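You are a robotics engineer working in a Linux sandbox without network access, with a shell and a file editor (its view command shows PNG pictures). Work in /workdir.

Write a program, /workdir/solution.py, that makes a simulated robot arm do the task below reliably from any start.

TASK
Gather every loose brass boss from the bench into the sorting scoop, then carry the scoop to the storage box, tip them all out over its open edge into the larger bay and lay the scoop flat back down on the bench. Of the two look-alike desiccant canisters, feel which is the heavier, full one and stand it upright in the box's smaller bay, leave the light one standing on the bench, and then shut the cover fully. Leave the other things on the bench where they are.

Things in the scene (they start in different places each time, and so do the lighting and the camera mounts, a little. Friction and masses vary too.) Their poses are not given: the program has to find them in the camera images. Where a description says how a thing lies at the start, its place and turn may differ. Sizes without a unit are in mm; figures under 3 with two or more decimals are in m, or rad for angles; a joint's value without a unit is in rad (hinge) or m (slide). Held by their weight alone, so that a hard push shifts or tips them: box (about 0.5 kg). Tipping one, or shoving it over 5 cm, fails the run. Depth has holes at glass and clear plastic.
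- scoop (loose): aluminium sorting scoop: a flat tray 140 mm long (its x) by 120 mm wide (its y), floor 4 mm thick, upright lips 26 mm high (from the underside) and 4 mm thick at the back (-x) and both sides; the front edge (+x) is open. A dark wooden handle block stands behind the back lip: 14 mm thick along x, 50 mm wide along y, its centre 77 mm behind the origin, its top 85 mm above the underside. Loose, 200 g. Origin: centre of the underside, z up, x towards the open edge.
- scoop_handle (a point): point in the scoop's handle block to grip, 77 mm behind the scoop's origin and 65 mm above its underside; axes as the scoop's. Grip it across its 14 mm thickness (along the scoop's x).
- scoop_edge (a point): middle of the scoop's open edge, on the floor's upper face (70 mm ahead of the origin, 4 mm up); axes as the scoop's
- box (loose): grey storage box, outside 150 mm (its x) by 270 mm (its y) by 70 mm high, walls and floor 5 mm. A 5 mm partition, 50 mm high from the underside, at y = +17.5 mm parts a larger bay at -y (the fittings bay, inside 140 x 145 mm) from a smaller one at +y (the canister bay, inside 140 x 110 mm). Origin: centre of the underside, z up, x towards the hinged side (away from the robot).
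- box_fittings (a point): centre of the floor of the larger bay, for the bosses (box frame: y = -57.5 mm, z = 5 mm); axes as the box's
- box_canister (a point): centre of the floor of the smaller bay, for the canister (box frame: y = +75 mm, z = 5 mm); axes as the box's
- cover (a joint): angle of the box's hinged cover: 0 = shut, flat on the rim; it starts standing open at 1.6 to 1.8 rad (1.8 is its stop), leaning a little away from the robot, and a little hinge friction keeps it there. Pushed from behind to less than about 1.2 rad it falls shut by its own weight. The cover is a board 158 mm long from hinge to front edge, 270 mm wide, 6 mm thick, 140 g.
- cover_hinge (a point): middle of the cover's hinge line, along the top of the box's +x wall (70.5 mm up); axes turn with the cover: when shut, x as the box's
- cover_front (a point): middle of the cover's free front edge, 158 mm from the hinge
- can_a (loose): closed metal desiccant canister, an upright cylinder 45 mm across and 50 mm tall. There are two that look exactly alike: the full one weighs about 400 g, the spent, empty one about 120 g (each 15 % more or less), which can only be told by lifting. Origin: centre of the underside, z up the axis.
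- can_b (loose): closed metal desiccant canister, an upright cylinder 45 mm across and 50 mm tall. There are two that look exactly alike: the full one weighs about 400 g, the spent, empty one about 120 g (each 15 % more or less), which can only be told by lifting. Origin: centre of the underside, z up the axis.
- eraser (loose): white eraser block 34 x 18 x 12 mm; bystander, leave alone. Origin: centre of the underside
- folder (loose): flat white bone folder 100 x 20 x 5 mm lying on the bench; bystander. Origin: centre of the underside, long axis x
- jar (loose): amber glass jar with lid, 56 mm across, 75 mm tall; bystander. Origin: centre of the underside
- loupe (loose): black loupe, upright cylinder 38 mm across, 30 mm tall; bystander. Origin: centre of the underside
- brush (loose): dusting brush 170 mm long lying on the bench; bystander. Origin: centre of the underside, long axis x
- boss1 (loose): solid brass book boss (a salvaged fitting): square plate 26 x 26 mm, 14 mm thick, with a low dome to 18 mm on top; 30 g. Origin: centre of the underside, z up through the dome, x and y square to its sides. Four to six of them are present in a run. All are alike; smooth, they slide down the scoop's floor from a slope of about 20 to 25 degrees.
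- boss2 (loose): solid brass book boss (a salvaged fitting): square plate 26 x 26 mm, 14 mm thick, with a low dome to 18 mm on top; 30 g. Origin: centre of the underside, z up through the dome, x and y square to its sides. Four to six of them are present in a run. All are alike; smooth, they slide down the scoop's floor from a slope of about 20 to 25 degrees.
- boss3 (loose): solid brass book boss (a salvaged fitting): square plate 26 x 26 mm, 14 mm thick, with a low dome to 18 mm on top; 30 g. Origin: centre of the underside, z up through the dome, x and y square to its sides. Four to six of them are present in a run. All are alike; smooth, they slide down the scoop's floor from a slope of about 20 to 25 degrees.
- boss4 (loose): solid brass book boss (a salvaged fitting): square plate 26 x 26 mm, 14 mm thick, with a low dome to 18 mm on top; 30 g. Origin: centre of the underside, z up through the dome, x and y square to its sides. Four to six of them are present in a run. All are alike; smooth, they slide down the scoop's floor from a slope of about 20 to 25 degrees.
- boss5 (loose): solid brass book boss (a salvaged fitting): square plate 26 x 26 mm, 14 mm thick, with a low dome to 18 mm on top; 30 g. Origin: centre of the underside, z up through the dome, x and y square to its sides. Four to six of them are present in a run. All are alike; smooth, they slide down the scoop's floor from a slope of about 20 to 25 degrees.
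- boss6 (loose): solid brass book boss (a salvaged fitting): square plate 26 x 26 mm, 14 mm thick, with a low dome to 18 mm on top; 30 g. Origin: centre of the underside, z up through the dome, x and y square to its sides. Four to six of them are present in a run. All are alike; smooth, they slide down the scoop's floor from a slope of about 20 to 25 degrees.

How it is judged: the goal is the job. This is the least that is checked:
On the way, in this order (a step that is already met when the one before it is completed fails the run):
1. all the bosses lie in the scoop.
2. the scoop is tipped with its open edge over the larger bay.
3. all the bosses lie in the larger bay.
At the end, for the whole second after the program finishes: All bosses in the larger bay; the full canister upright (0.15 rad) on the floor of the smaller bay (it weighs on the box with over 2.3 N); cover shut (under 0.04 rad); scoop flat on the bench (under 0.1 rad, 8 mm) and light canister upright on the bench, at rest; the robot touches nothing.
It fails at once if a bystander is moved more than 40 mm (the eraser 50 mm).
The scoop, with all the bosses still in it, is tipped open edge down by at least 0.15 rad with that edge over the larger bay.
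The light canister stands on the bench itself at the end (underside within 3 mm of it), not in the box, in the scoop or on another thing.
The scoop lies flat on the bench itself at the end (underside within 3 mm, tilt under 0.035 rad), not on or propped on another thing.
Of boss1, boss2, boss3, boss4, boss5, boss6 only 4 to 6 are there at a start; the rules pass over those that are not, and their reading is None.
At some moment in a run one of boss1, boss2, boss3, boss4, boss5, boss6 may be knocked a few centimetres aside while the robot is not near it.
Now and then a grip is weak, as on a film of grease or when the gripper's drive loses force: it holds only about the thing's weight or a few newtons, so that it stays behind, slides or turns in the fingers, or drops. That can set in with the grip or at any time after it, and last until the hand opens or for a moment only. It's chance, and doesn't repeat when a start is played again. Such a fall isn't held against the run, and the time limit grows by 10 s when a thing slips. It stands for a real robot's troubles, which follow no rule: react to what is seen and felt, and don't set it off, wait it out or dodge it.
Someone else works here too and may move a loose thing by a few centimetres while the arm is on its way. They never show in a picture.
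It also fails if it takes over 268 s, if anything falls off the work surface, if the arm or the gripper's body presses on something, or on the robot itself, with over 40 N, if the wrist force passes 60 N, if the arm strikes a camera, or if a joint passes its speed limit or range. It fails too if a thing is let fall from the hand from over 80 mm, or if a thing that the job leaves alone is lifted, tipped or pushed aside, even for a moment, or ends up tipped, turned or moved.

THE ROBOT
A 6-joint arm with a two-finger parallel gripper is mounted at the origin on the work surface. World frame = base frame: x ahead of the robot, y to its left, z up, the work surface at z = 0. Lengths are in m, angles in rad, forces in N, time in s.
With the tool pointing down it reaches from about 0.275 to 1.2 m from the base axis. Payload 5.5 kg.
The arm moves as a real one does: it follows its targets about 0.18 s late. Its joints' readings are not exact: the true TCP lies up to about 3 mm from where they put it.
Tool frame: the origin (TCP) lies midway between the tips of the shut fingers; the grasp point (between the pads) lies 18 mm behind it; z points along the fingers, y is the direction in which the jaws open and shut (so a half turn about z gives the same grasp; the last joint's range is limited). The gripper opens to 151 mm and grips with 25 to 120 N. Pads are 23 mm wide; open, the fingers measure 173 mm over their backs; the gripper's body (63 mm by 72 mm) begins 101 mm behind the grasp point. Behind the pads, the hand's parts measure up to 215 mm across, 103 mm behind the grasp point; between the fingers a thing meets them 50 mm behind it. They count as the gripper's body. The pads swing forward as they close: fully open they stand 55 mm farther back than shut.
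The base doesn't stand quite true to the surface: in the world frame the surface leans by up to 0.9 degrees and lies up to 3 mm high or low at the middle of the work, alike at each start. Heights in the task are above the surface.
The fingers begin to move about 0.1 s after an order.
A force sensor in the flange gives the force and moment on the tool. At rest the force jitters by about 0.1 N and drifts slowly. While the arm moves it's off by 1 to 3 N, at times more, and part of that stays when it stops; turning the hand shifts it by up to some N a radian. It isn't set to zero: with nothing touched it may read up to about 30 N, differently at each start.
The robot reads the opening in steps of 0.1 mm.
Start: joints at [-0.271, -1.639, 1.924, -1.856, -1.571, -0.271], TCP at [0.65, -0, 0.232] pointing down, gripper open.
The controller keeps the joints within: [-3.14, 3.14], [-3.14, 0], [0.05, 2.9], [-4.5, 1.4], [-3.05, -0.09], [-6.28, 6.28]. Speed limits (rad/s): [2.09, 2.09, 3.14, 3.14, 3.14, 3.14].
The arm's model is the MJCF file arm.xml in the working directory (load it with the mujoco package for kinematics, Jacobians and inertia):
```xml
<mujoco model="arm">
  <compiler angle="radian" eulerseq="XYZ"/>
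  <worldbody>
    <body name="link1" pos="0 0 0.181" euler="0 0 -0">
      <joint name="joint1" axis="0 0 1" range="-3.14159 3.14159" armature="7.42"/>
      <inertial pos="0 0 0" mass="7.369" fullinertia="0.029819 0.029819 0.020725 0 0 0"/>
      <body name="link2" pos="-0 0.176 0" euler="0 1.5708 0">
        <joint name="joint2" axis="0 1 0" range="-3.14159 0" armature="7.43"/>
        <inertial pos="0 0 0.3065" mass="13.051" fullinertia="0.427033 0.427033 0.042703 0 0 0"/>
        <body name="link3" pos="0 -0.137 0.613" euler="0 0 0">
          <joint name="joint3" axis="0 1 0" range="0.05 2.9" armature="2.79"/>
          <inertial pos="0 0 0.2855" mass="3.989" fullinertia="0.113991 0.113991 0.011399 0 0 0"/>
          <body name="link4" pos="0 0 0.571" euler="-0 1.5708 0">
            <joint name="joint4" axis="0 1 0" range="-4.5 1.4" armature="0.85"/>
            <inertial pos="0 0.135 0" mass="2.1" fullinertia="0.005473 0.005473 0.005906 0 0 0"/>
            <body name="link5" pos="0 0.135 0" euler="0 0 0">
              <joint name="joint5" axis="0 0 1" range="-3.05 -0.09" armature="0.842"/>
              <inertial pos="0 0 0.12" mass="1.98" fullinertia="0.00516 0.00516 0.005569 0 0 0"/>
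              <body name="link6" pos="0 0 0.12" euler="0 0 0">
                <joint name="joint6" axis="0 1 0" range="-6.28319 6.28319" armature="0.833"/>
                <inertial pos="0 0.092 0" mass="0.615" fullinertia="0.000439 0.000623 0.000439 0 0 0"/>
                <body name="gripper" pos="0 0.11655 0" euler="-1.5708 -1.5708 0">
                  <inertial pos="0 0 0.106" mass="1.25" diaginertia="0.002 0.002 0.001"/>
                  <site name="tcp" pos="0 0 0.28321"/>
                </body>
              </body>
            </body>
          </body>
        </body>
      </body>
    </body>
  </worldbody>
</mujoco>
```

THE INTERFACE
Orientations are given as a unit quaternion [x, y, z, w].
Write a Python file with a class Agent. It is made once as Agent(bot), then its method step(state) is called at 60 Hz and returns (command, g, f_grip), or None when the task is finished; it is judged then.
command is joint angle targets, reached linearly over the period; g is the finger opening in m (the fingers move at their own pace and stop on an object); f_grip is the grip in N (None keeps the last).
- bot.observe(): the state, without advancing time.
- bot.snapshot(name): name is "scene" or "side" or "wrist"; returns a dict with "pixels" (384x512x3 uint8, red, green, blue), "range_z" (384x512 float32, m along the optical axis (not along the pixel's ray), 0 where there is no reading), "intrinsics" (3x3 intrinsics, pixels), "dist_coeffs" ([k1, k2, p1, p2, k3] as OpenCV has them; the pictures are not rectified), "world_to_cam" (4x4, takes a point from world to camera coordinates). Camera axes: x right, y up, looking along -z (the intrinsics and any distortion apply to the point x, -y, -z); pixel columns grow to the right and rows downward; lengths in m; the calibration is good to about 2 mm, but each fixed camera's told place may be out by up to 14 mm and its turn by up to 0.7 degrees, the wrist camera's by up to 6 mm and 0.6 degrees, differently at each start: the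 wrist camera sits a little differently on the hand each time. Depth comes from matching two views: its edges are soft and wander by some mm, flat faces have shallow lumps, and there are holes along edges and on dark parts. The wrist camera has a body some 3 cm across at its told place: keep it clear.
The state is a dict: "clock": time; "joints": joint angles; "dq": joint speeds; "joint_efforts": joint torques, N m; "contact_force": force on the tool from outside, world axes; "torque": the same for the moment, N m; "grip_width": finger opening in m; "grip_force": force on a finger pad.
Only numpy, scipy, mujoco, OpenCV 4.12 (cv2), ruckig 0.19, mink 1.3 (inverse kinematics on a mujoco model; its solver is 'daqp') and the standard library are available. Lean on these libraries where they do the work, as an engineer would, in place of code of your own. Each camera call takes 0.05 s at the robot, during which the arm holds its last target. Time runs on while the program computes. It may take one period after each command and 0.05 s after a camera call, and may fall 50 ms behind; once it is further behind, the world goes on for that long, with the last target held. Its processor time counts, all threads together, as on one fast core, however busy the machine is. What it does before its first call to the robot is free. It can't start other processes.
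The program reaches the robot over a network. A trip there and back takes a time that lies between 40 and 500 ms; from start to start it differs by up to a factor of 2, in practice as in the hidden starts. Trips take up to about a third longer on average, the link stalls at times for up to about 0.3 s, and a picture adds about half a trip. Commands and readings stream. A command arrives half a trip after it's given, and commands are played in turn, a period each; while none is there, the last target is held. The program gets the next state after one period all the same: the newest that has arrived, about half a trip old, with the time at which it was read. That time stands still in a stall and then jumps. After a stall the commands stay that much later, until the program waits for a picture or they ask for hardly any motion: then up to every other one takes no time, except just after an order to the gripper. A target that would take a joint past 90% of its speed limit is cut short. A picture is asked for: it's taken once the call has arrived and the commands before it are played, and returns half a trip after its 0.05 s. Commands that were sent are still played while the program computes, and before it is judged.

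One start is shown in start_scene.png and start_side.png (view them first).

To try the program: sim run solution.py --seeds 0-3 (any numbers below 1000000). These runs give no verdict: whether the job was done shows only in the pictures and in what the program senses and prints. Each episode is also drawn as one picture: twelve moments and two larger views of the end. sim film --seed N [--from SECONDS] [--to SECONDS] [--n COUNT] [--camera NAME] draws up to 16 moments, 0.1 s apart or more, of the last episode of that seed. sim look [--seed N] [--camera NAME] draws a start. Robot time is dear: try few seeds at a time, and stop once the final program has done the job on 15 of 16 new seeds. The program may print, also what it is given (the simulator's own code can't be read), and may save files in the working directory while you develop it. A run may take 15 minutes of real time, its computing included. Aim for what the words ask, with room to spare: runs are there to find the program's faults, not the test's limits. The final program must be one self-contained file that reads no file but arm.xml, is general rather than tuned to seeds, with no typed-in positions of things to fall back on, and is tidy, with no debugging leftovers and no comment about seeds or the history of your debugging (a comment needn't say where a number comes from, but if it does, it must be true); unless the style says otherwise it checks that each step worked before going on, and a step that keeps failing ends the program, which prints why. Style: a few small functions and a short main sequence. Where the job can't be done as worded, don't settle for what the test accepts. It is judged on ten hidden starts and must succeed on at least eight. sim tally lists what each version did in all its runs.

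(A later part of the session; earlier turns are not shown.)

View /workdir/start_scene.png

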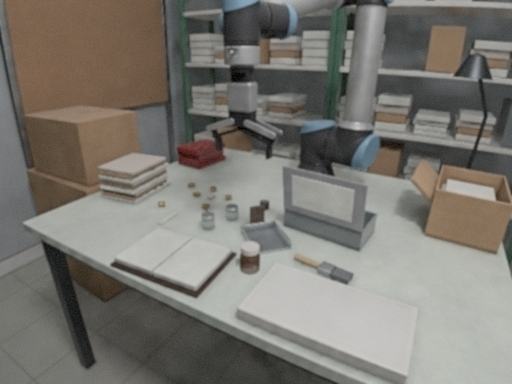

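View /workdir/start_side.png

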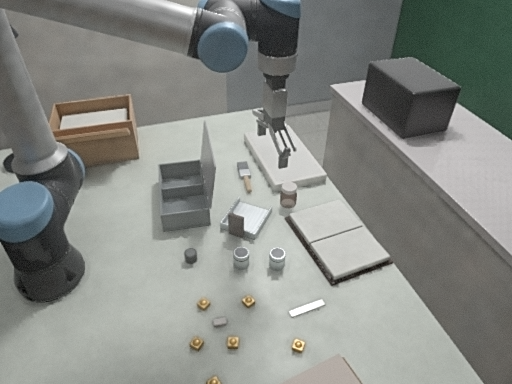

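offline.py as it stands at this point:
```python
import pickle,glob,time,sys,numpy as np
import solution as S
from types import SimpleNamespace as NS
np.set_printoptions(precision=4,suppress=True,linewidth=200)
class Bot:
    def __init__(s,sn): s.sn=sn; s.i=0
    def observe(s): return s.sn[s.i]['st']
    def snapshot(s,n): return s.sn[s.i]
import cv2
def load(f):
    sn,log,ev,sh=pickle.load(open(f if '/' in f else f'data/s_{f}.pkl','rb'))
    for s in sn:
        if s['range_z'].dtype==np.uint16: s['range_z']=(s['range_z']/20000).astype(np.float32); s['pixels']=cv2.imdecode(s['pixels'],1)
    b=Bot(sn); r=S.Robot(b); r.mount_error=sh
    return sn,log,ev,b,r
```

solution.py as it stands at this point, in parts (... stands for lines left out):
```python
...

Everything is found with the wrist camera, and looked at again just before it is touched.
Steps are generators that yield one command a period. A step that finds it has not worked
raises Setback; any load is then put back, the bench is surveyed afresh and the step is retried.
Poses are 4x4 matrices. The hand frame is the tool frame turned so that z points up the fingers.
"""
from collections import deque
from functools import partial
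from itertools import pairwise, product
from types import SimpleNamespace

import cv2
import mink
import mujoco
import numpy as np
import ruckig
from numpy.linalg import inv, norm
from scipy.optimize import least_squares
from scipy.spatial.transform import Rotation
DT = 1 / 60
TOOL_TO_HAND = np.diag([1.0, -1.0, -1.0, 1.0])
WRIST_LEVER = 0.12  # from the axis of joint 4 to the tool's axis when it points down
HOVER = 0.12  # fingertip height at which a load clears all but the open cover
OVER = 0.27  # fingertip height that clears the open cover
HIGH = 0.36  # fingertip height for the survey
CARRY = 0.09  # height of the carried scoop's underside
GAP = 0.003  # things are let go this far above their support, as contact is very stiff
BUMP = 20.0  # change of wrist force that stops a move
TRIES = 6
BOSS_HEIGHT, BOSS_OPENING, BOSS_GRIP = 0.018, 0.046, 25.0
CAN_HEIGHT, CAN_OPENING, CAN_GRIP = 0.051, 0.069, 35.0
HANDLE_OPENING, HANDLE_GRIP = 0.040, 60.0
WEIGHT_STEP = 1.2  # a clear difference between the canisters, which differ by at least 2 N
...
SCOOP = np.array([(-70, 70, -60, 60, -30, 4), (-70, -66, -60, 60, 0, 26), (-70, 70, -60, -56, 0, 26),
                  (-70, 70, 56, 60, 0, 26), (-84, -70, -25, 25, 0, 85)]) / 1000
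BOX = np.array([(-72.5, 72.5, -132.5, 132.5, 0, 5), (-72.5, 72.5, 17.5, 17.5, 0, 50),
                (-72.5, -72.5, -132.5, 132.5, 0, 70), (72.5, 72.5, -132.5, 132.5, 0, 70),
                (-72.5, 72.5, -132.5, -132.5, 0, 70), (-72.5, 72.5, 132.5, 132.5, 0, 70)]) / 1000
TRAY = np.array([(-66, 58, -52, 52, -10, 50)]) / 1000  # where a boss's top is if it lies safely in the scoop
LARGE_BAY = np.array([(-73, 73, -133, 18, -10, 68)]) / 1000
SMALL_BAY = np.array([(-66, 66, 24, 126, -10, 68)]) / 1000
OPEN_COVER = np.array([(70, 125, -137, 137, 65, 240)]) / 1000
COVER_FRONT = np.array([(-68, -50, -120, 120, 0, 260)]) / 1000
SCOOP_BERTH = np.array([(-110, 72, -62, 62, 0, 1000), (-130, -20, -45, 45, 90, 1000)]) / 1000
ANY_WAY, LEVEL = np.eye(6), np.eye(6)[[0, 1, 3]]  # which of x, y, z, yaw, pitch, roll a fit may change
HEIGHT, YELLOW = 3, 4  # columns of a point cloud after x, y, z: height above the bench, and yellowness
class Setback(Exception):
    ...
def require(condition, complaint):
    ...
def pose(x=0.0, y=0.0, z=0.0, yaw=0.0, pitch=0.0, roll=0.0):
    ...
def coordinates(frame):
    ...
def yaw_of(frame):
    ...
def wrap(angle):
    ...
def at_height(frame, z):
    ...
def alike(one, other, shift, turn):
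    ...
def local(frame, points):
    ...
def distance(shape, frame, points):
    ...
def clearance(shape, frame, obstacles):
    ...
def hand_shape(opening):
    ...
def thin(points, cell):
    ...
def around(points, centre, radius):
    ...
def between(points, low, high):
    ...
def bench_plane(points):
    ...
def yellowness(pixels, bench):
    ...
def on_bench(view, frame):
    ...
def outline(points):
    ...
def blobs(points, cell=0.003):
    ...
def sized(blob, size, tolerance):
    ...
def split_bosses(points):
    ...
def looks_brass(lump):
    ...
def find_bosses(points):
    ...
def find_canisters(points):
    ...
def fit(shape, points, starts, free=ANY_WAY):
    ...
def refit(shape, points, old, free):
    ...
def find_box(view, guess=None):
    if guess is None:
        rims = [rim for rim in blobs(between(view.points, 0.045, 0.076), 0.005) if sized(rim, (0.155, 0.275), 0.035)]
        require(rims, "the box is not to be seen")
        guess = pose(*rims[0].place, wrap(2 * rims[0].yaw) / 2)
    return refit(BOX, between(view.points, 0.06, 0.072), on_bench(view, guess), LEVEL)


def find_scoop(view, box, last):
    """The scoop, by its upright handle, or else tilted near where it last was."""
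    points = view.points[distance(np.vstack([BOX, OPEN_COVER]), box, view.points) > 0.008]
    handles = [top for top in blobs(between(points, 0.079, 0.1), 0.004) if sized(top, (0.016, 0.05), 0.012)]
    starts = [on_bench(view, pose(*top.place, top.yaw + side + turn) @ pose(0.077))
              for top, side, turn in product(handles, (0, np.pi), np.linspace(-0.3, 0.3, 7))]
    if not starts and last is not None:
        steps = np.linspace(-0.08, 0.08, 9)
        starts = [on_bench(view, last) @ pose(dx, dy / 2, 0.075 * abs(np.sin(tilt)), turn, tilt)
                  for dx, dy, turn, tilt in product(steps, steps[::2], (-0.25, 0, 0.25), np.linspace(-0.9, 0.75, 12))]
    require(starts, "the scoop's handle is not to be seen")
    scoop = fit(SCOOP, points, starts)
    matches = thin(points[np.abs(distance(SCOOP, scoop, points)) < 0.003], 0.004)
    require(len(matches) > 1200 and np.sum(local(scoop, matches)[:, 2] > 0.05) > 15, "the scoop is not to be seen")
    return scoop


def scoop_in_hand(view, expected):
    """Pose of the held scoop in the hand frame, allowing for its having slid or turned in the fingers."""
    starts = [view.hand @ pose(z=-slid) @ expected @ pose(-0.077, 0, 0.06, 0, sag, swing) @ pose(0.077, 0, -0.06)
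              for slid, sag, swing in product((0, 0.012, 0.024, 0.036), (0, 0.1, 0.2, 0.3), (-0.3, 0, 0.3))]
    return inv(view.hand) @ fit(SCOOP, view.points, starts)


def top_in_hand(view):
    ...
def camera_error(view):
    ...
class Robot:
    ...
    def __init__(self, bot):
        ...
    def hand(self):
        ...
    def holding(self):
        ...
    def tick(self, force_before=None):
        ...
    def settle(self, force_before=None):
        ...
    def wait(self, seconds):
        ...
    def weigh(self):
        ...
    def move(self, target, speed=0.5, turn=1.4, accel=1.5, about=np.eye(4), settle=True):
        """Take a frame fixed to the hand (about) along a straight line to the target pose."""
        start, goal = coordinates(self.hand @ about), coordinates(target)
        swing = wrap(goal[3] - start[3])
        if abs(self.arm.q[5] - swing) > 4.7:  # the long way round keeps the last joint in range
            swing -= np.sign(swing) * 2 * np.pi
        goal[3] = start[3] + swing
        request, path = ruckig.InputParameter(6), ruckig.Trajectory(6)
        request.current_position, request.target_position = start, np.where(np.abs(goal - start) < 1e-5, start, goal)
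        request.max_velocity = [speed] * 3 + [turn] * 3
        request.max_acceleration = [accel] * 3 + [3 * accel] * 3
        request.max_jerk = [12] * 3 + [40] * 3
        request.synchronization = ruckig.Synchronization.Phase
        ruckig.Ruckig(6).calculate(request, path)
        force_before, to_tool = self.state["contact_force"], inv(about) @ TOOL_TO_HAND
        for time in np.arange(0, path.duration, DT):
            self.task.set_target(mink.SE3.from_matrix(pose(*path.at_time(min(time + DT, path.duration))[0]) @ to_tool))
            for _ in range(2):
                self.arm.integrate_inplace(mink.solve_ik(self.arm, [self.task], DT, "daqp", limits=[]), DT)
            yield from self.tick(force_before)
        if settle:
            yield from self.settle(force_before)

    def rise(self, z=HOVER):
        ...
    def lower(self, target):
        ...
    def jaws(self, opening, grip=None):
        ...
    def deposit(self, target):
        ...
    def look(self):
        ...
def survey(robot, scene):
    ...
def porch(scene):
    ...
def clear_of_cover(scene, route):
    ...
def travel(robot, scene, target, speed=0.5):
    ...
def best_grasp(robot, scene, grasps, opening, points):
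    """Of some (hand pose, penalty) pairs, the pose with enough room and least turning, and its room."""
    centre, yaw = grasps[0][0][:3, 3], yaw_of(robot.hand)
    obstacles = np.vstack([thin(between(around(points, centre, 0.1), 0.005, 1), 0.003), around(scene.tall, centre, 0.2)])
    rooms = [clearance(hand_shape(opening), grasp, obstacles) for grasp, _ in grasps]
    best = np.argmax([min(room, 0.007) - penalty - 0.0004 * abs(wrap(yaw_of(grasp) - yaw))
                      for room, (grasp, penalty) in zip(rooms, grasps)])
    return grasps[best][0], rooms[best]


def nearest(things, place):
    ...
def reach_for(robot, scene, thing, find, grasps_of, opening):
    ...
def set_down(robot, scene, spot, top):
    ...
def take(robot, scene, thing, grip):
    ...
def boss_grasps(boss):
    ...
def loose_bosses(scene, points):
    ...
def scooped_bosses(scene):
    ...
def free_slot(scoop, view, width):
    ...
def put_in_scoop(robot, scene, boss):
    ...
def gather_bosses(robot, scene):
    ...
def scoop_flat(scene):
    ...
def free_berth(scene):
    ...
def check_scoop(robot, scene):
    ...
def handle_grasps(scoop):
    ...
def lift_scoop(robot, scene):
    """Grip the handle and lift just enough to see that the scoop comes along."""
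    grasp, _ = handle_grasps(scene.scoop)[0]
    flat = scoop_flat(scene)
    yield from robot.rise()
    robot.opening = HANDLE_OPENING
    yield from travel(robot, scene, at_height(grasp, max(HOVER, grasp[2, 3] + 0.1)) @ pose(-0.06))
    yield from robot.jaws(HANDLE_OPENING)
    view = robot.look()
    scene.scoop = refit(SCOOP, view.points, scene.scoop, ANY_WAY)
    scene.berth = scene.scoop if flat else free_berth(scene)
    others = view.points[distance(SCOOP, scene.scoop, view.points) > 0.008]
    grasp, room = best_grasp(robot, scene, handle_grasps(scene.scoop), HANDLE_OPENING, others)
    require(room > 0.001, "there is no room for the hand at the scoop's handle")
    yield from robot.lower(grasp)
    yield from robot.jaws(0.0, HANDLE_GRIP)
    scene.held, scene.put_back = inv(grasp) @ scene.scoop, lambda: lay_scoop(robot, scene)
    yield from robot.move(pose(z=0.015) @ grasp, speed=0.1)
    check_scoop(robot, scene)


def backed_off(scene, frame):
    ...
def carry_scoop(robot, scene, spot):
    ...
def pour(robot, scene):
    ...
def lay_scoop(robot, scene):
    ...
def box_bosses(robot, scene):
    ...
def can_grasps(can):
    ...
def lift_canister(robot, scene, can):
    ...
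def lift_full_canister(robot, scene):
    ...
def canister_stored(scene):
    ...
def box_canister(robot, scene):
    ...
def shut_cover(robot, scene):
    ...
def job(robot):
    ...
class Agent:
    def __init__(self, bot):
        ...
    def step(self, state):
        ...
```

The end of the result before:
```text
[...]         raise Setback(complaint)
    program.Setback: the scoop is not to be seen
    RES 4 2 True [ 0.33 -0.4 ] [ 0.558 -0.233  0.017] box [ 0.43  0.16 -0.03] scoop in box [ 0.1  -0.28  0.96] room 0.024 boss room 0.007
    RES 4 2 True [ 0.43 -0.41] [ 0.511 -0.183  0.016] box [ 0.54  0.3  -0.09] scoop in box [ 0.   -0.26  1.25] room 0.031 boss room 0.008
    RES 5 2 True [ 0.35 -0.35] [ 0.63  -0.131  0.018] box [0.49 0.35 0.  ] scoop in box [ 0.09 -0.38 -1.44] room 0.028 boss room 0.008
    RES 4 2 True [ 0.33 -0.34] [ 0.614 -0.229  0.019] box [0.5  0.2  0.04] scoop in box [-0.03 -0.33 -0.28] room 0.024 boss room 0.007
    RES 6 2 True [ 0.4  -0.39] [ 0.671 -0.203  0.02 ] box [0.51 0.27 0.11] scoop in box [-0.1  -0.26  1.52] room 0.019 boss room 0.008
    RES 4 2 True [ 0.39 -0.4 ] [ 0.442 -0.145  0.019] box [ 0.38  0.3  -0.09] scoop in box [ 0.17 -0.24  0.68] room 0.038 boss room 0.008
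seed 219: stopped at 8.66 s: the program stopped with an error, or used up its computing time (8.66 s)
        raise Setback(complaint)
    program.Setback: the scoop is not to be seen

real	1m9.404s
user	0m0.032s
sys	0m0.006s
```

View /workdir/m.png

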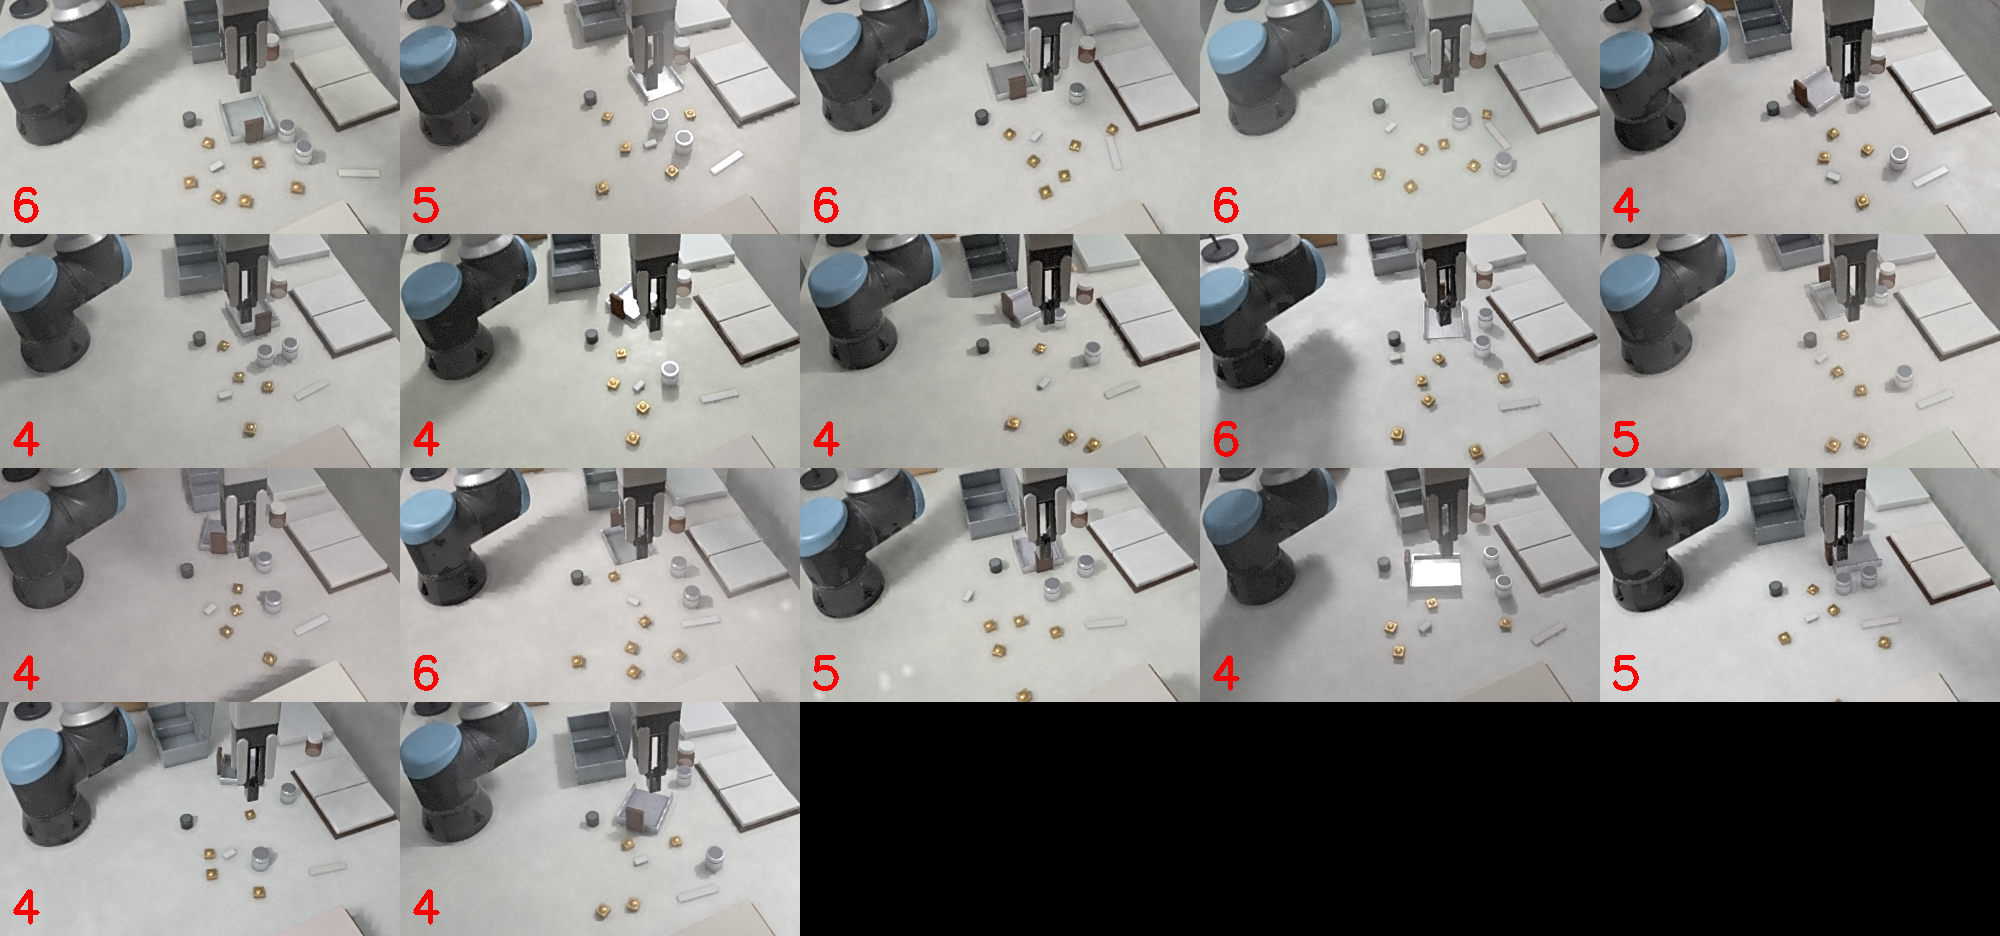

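```bash
cd /workdir; python - <<'E'
s=open('solution.py').read(); tail=open('surv.py').read(); tail=tail[tail.rindex('\ndef job'):]
i=s.index("def find_scoop"); j=s.index("def scoop_in_hand")
s=s[:i]+'''def scoop_guesses(view, points, last):
    """Sets of starts for the scoop: by each thing that is like its upright handle, then tilted near its last pose."""
    for top in blobs(between(points, 0.079, 0.1), 0.004):
        if sized(top, (0.016, 0.05), 0.012):
            yield [on_bench(view, pose(*top.place, top.yaw + side + turn) @ pose(0.077))
                   for side, turn in product((0, np.pi), np.linspace(-0.3, 0.3, 7))]
    if last is not None:
        steps = np.linspace(-0.08, 0.08, 9)
        yield [on_bench(view, last) @ pose(dx, dy / 2, 0.075 * abs(np.sin(tilt)), turn, tilt)
               for dx, dy, turn, tilt in product(steps, steps[::2], (-0.25, 0, 0.25), np.linspace(-0.9, 0.75, 12))]


def find_scoop(view, box, last):
    """The first fit that explains both a whole tray and a handle."""
    points = view.points[distance(np.vstack([BOX, OPEN_COVER]), box, view.points) > 0.008]
    for starts in scoop_guesses(view, points, last):
        with suppress(Setback):
            scoop = fit(SCOOP, points, starts)
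            matches = thin(points[np.abs(distance(SCOOP, scoop, points)) < 0.003], 0.004)
            if len(matches) > 1200 and np.sum(local(scoop, matches)[:, 2] > 0.05) > 15:
                return scoop
    raise Setback("the scoop is not to be seen")


'''+s[j:]
s=s.replace("from functools","from contextlib import suppress\nfrom functools")
assert s.count("around(points, centre, 0.1), 0.005, 1)")==1
s=s.replace("around(points, centre, 0.1), 0.005, 1)","around(points, centre, 0.1), 0.004, 1)")
open('solution.py','w').write(s)
tail=tail.replace("    B=loose","""    for t in blobs(between(scene.points,.079,.1),.004):
        if sized(t,(.016,.05),.012):
            try:
                T=fit(SCOOP,scene.points,[on_bench(scene, pose(*t.place, t.yaw + side + turn) @ pose(0.077)) for side, turn in product((0, np.pi), np.linspace(-0.3, 0.3, 7))]); n=len(thin(scene.points[np.abs(distance(SCOOP,T,scene.points))<.003],.004))
            except Setback: n=0
            print('RES  cand',t.place.round(2),t.size.round(3),n)
    B=loose""")
open('surv.py','w').write(s+tail)
E
rm data/side_*; sim run surv.py --seeds 207,212,219-226 | grep -E "RES|stopped|Error|Setback"
```

```text
    RES  cand [ 0.4  -0.56  0.1 ] [0.021 0.045] 134
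    RES  cand [ 0.57 -0.03  0.08] [0.013 0.046] 2452
    RES 6 2 True [ 0.34 -0.41] [ 0.633 -0.149  0.019] box [0.45 0.41 0.07] scoop in box [ 0.03 -0.4   2.55] room 0.021 boss room 0.007
    RES  cand [ 0.43 -0.03  0.08] [0.012 0.046] 2552
    RES  cand [ 0.59 -0.51  0.1 ] [0.005 0.059] 137
    RES 6 2 True [ 0.39 -0.41] [ 0.586 -0.18   0.017] box [0.53 0.25 0.04] scoop in box [-0.03 -0.27  0.03] room 0.023 boss room 0.008
    RES  cand [ 0.39 -0.56  0.1 ] [0.013 0.038] 125
    RES  cand [ 0.48 -0.08  0.08] [0.016 0.047] 2383
    RES 5 2 True [ 0.4  -0.43] [ 0.518 -0.268  0.018] box [ 0.47  0.24 -0.07] scoop in box [ 0.08 -0.26  0.85] room 0.013 boss room 0.007
    RES  cand [0.48 0.09 0.08] [0.015 0.045] 2696
    RES 4 2 True [ 0.43 -0.42] [ 0.521 -0.31   0.019] box [ 0.48  0.3  -0.05] scoop in box [-0.01 -0.28 -1.93] room 0.012 boss room 0.007
    RES  cand [ 0.62 -0.01  0.08] [0.014 0.048] 2486
    RES 5 2 True [ 0.35 -0.38] [ 0.522 -0.07   0.014] box [ 0.38  0.32 -0.05] scoop in box [ 0.18 -0.29  2.76] room 0.005 boss room 0.005
    RES  cand [ 0.46 -0.07  0.08] [0.015 0.045] 2561
    RES 6 2 True [ 0.32 -0.48] [ 0.612 -0.169  0.018] box [0.51 0.17 0.1 ] scoop in box [-0.12 -0.29 -2.24] room 0.006 boss room 0.005
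    RES  cand [ 0.4  -0.56  0.1 ] [0.024 0.051] 122
    RES  cand [0.5  0.12 0.08] [0.015 0.05 ] 2607
    RES  cand [ 0.61 -0.51  0.1 ] [0.013 0.044] 160
    RES 4 2 True [ 0.46 -0.31] [ 0.657 -0.245  0.019] box [0.44 0.32 0.04] scoop in box [ 0.09 -0.27 -1.12] room 0.007 boss room 0.007
    RES  cand [0.43 0.01 0.08] [0.01  0.048] 2476
    RES 4 2 True [ 0.39 -0.42] [ 0.555 -0.179  0.02 ] box [0.41 0.25 0.06] scoop in box [ 0.08 -0.23  0.1 ] room 0.042 boss room 0.007
    RES  cand [0.65 0.01 0.08] [0.012 0.05 ] 2788
    RES 5 2 True [ 0.39 -0.45] [ 0.656 -0.184  0.02 ] box [0.51 0.35 0.04] scoop in box [ 0.07 -0.29  2.39] room 0.030 boss room 0.008
    RES  cand [0.5  0.08 0.08] [0.023 0.044] 2487
    RES 6 2 True [ 0.33 -0.44] [ 0.536 -0.193  0.019] box [ 0.39  0.35 -0.13] scoop in box [ 0.15 -0.32 -1.37] room 0.005 boss room 0.006
```

```bash
cd /workdir; sed -i 's/others = view.points\[distance(SCOOP, scene.scoop, view.points) > 0.008\]/others = view.points[distance(SCOOP, scene.scoop, view.points) > 0.012]/' solution.py; grep -n "others =" solution.py; time sim run solution.py --seeds 1000-1007
```

```text
640:    others = view.points[distance(SCOOP, scene.scoop, view.points) > 0.012]
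seed 1000: ran (160.68 s, 2.18 s of it while the program computed)
  peaks (forces smoothed over 0.04 s; joint_speed as a share of its limit): {'wrist_N': 10.51, 'joint_speed': 0.72}; upsets: ['boss1 was moved 30 mm at 10.0 s', 'boss1 knocked at 52.8 s']
  printed:
    112.0 s, box_canister: the canister slid in the fingers
    the full canister weighs 3.9 N, the other 1.3 N
    job done
seed 1001: ran (163.54 s, 2.2 s of it while the program computed)
  peaks (forces smoothed over 0.04 s; joint_speed as a share of its limit): {'wrist_N': 30.79, 'joint_speed': 0.75}; upsets: ['boss1 was moved 31 mm at 10.7 s', 'boss2 knocked at 51.6 s']
  printed:
    115.4 s, box_canister: the canister slid in the fingers
    the full canister weighs 3.8 N, the other 1.0 N
    job done
seed 1002: ran (141.52 s, 2.18 s of it while the program computed)
  peaks (forces smoothed over 0.04 s; joint_speed as a share of its limit): {'wrist_N': 8.93, 'joint_speed': 0.71}; upsets: ['boss1 knocked at 45.1 s']
  printed:
    93.3 s, box_canister: the canister slid in the fingers
    the full canister weighs 3.6 N, the other 0.9 N
    job done
seed 1003: stopped at 268.01 s: out of time (268.01 s, 1.8 s of it while the program computed)
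  peaks (forces smoothed over 0.04 s; joint_speed as a share of its limit): {'wrist_N': 14.23, 'joint_speed': 0.68}; upsets: ['boss2 knocked at 9.1 s', 'boss1 was moved 34 mm at 10.6 s']
  printed:
    85.3 s, box_bosses: the fingers closed on nothing
    157.1 s, box_bosses: the fingers closed on nothing
    226.4 s, box_bosses: the fingers closed on nothing
seed 1004: ran (144.2 s, 2.18 s of it while the program computed)
  peaks (forces smoothed over 0.04 s; joint_speed as a share of its limit): {'wrist_N': 8.37, 'joint_speed': 0.74}; upsets: ['boss6 knocked at 8.4 s', 'boss1 was moved 32 mm at 10.7 s']
  printed:
    55.3 s, box_bosses: a thing is no longer where it was seen
    the full canister weighs 4.0 N, the other 1.1 N
    job done
seed 1005: ran (129.8 s, 1.91 s of it while the program computed)
  peaks (forces smoothed over 0.04 s; joint_speed as a share of its limit): {'wrist_N': 10.34, 'joint_speed': 0.69}
  printed:
    the full canister weighs 3.6 N, the other 1.0 N
    job done
seed 1006: ran (136.86 s, 1.94 s of it while the program computed)
  peaks (forces smoothed over 0.04 s; joint_speed as a share of its limit): {'wrist_N': 8.33, 'joint_speed': 0.69}; upsets: ['scoop was moved 27 mm at 16.2 s', 'boss4 knocked at 30.7 s']
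  printed:
    the full canister weighs 3.9 N, the other 1.2 N
    job done
seed 1007: ran (138.06 s, 1.94 s of it while the program computed)
  peaks (forces smoothed over 0.04 s; joint_speed as a share of its limit): {'wrist_N': 8.72, 'joint_speed': 0.69}; upsets: ['boss1 was moved 19 mm at 10.8 s', 'boss2 knocked at 20.9 s']
  printed:
    the full canister weighs 3.8 N, the other 1.1 N
    job done
seed 1000 drawn, picture: /workdir/pics/film_93_1000.png
seed 1001 drawn, picture: /workdir/pics/film_93_1001.png
seed 1002 drawn, picture: /workdir/pics/film_93_1002.png
seed 1003 drawn, picture: /workdir/pics/film_93_1003.png
seed 1004 drawn, picture: /workdir/pics/film_93_1004.png
seed 1005 drawn, picture: /workdir/pics/film_93_1005.png
seed 1006 drawn, picture: /workdir/pics/film_93_1006.png
seed 1007 drawn, picture: /workdir/pics/film_93_1007.png
8 run

real	5m14.684s
user	0m0.024s
sys	0m0.004s
```

View /workdir/pics/film_93_1003.png

```bash
cd /workdir; cat > inj2.py <<'E'

_B=Agent
class Agent(_B):
    def step(s,st):
        c=super().step(st)
        if c and st['clock']>(90 if len(_EV) and not any(e[1]=='pour' for e in _EV) else 170): s.dump(); print(' '.join('%s@%.0f'%(e[1][:8],e[0]) for e in _EV)); return None
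        return c
E
python mkdev.py inj2.py; sim run dev.py --seeds 1003,1001,1004 | grep -v picture
```

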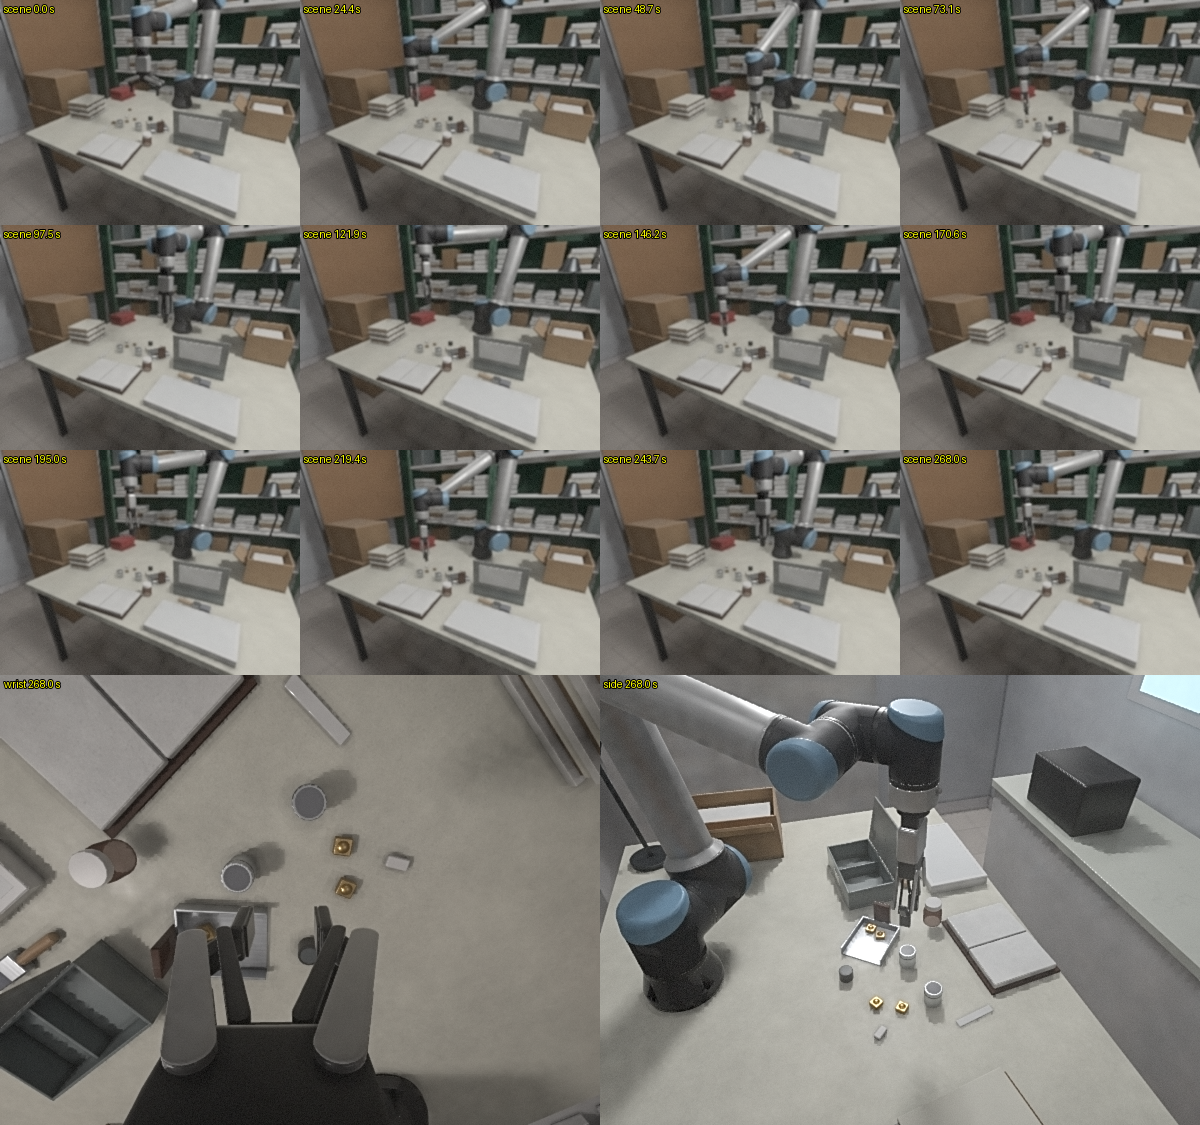

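```text
seed 1003: ran (145.18 s, 2.98 s of it while the program computed)
  peaks (forces smoothed over 0.04 s; joint_speed as a share of its limit): {'wrist_N': 8.43, 'joint_speed': 0.68}; upsets: ['boss2 knocked at 9.1 s', 'boss1 was moved 34 mm at 10.6 s']
  printed:
    id 490
    the full canister weighs 4.2 N, the other 1.3 N
    job done
    survey@0 reach_fo@9 put_in_s@16 reach_fo@21 put_in_s@28 reach_fo@38 put_in_s@43 reach_fo@48 put_in_s@53 survey@57 lift_sco@67 pour@73 lay_scoo@83 survey@90 lift_can@98 reach_fo@98 set_down@106 lift_can@108 reach_fo@108 set_down@114 lift_can@116 reach_fo@116 set_down@127 survey@129 shut_cov@137
seed 1001: ran (91.42 s, 1.97 s of it while the program computed)
  peaks (forces smoothed over 0.04 s; joint_speed as a share of its limit): {'wrist_N': 7.13, 'joint_speed': 0.74}; upsets: ['boss1 was moved 31 mm at 10.7 s', 'boss2 knocked at 58.1 s']
  printed:
    id 6629
    16.9 s, box_bosses: a boss slipped from the fingers
    survey@0 reach_fo@9 put_in_s@14 survey@17 reach_fo@25 put_in_s@31 reach_fo@36 put_in_s@41 reach_fo@46 put_in_s@52 reach_fo@57 put_in_s@62 reach_fo@67 put_in_s@72 survey@77 lift_sco@86
seed 1004: ran (148.89 s, 3.31 s of it while the program computed)
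  peaks (forces smoothed over 0.04 s; joint_speed as a share of its limit): {'wrist_N': 8.47, 'joint_speed': 0.74}; upsets: ['boss6 knocked at 8.4 s', 'boss1 was moved 32 mm at 10.8 s']
  printed:
    id 2064
    59.2 s, box_bosses: a thing is no longer where it was seen
    the full canister weighs 4.0 N, the other 1.1 N
    job done
    survey@0 reach_fo@9 put_in_s@17 reach_fo@21 put_in_s@27 reach_fo@32 put_in_s@39 reach_fo@47 put_in_s@52 reach_fo@57 survey@59 lift_sco@68 pour@75 lay_scoo@85 survey@93 lift_can@101 reach_fo@101 set_down@109 lift_can@110 reach_fo@110 set_down@117 lift_can@119 reach_fo@119 set_down@130 survey@132 shut_cov@141
3 run
```

```bash
cd /workdir; python - <<'E'
from offline import *
for id,a,z in (('490',20,39),('2064',36,48)):
    sn,log,ev,b,r=load(id); print(id,[(round(st['clock']),round(float(c[0][5]),1)) for st,c in log[::60] if c and a<st['clock']<z])
s=open('solution.py').read()
a='''        if abs(self.arm.q[5] - swing) > 4.7:  # the long way round keeps the last joint in range
            swing -= np.sign(swing) * 2 * np.pi
'''
assert a in s
s=s.replace(a,'''        winding = self.arm.q[0] - self.arm.q[5] + swing
        if abs(winding) > (3.8 if abs(swing) > 0.5 else 4.9):  # the long way round keeps the last joint in range
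            swing -= np.sign(winding) * 2 * np.pi
''')
open('solution.py','w').write(s)
E
cat > wind.py <<'E'
from offline import *
sn,log,ev,b,r=load('490'); rng=np.random.default_rng(0); r.tick=lambda f=None: iter([0]); S.DT=0.1; worst=0; spins=0
for k in range(1500):
    h=r.hand; mode=rng.integers(4); q0=r.arm.q[5]
    T=[S.pose(rng.uniform(.33,.66),rng.uniform(-.5,.45),.12,rng.uniform(-np.pi,np.pi)),S.pose(rng.uniform(.33,.66),rng.uniform(-.5,.45),.12,S.yaw_of(h)+rng.uniform(-.5,.5)),h@S.pose(yaw=rng.normal()*.03),S.at_height(h,rng.uniform(.01,.3))][mode]
    for _ in r.move(T,settle=False): worst=max(worst,abs(r.arm.q[5]))
    spins+= mode==3 and abs(r.arm.q[5]-q0)>1
print('max |q6|',worst,'spins in vertical moves',spins)
E
python wind.py
```

```text
490 [(21, 2.1), (22, 2.0), (23, 2.0), (24, 2.9), (25, 3.4), (26, 3.4), (27, 3.4), (28, 3.4), (29, 3.5), (30, 5.0), (32, 4.9), (32, 3.7), (34, 2.3), (34, 1.0), (36, -0.4), (36, -1.1), (38, -1.1), (38, -1.1)]
2064 [(37, -3.6), (38, -3.6), (39, -3.6), (40, -3.4), (41, -1.9), (42, -0.4), (43, 1.1), (44, 1.8), (45, 1.7), (46, 1.7), (47, 1.7)]
max |q6| 5.283908762195571 spins in vertical moves 0
```

```bash
cd /workdir; time sim run solution.py --seeds 2000-2007
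```

```text
seed 2000: ran (163.62 s, 3.62 s of it while the program computed)
  peaks (forces smoothed over 0.04 s; joint_speed as a share of its limit): {'wrist_N': 6.25, 'joint_speed': 0.71}; upsets: ['boss1 was moved 18 mm at 10.4 s', 'boss3 knocked at 47.5 s']
  printed:
    68.8 s, box_bosses: a boss slipped from the fingers
    113.5 s, box_bosses: there is no room for the hand at the scoop's handle
    125.6 s, box_bosses: there is no room for the hand at the scoop's handle
    138.0 s, box_bosses: there is no room for the hand at the scoop's handle
    150.1 s, box_bosses: there is no room for the hand at the scoop's handle
    162.0 s, box_bosses: there is no room for the hand at the scoop's handle
    giving up: box_bosses failed 6 times
seed 2001: ran (156.13 s, 2.41 s of it while the program computed)
  peaks (forces smoothed over 0.04 s; joint_speed as a share of its limit): {'wrist_N': 8.76, 'joint_speed': 0.73}
  printed:
    17.5 s, box_bosses: a boss slipped from the fingers
    the full canister weighs 3.4 N, the other 1.0 N
    job done
seed 2002: ran (135.12 s, 1.91 s of it while the program computed)
  peaks (forces smoothed over 0.04 s; joint_speed as a share of its limit): {'wrist_N': 8.48, 'joint_speed': 0.69}
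  printed:
    the full canister weighs 3.4 N, the other 1.2 N
    job done
seed 2003: ran (137.02 s, 1.88 s of it while the program computed)
  peaks (forces smoothed over 0.04 s; joint_speed as a share of its limit): {'wrist_N': 11.4, 'joint_speed': 0.68}
  printed:
    the full canister weighs 4.0 N, the other 1.2 N
    job done
seed 2004: ran (183.92 s, 2.67 s of it while the program computed)
  peaks (forces smoothed over 0.04 s; joint_speed as a share of its limit): {'wrist_N': 11.5, 'joint_speed': 0.68}; upsets: ['boss1 was moved 35 mm at 10.2 s', 'boss1 knocked at 35.1 s']
  printed:
    83.8 s, box_bosses: the scoop has shifted in the fingers
    135.1 s, box_canister: the canister slid in the fingers
    the full canister weighs 3.4 N, the other 1.1 N
    job done
seed 2005: ran (134.09 s, 1.94 s of it while the program computed)
  peaks (forces smoothed over 0.04 s; joint_speed as a share of its limit): {'wrist_N': 9.34, 'joint_speed': 0.68}; upsets: ['boss1 was moved 27 mm at 15.7 s', 'boss1 knocked at 26.3 s']
  printed:
    the full canister weighs 4.2 N, the other 1.1 N
    job done
seed 2006: ran (149.87 s, 2.58 s of it while the program computed)
  peaks (forces smoothed over 0.04 s; joint_speed as a share of its limit): {'wrist_N': 9.97, 'joint_speed': 0.68}; upsets: ['boss1 was moved 24 mm at 10.5 s', 'boss2 knocked at 51.7 s']
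  printed:
    the full canister weighs 3.7 N, the other 1.2 N
    133.4 s, box_canister: the full canister does not stand in the small bay
    job done
seed 2007: ran (161.1 s, 2.42 s of it while the program computed)
  peaks (forces smoothed over 0.04 s; joint_speed as a share of its limit): {'wrist_N': 12.0, 'joint_speed': 0.69}; upsets: ['boss1 was moved 34 mm at 10.4 s', 'boss3 knocked at 31.0 s']
  printed:
    the full canister weighs 4.0 N, the other 1.2 N
    job done
seed 2000 drawn, picture: /workdir/pics/film_104_2000.png
seed 2001 drawn, picture: /workdir/pics/film_104_2001.png
seed 2002 drawn, picture: /workdir/pics/film_104_2002.png
seed 2003 drawn, picture: /workdir/pics/film_104_2003.png
seed 2004 drawn, picture: /workdir/pics/film_104_2004.png
seed 2005 drawn, picture: /workdir/pics/film_104_2005.png
seed 2006 drawn, picture: /workdir/pics/film_104_2006.png
seed 2007 drawn, picture: /workdir/pics/film_104_2007.png
8 run

real	4m58.114s
user	0m0.030s
sys	0m0.004s
```

View /workdir/pics/film_104_2000.png

```bash
cd /workdir; sim film --seed 2006 --from 121 --to 142 --n 16 --camera wrist; cp $(ls -t pics/part*2006* | head -1) m.png; sim film --seed 2000 --from 110 --to 114 --n 4 --camera wrist;  cp $(ls -t pics/part*2000* | head -1) m1.png
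```

View /workdir/m.png

View /workdir/m1.png

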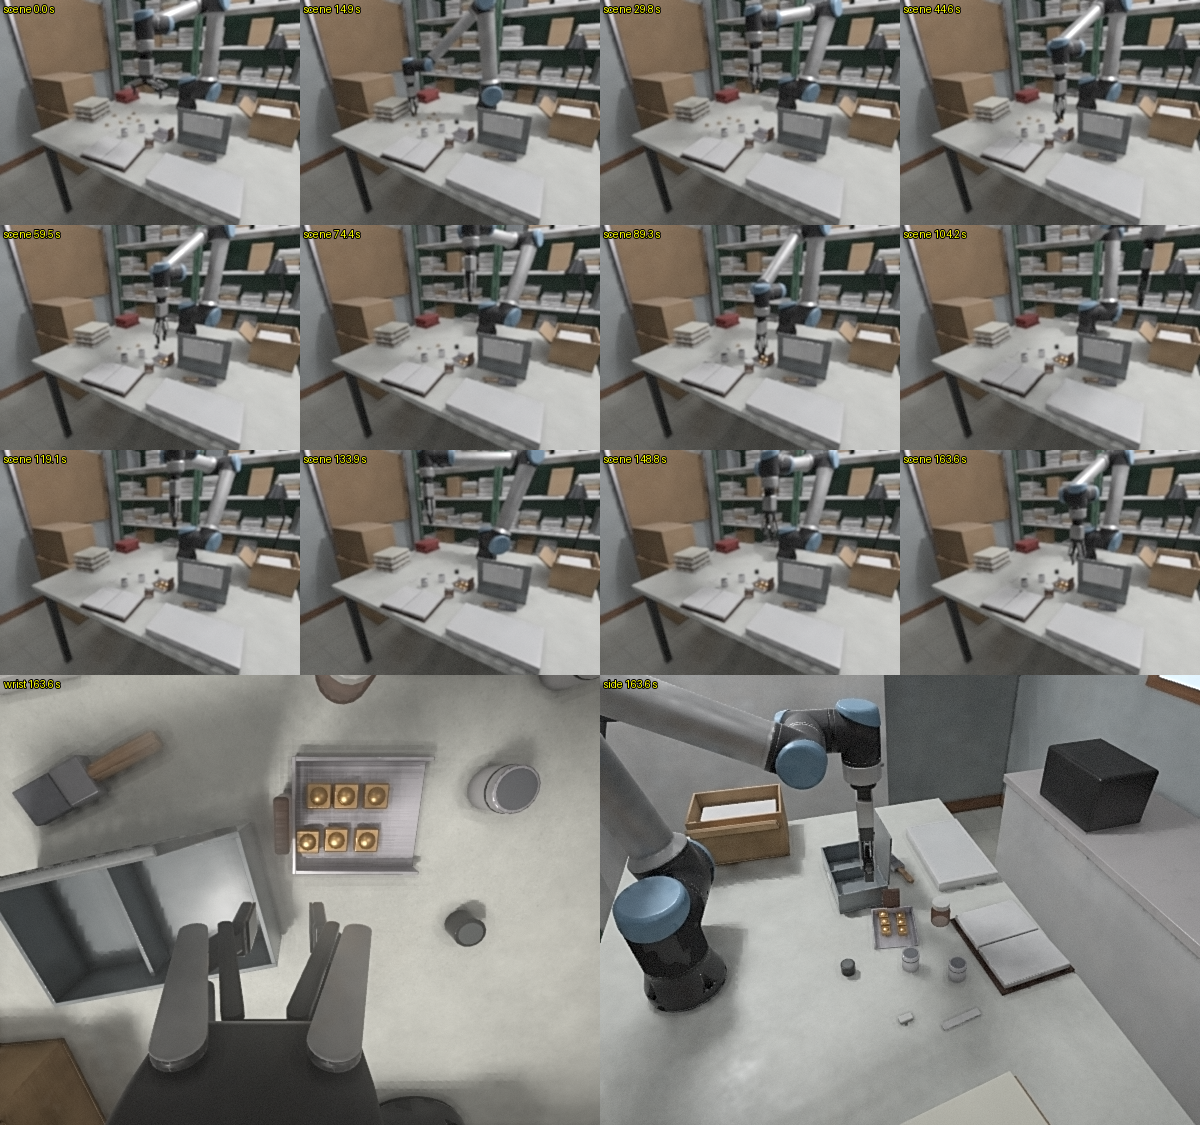

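```text
picture: /workdir/pics/part_2_2006.png
picture: /workdir/pics/part_3_2000.png
```

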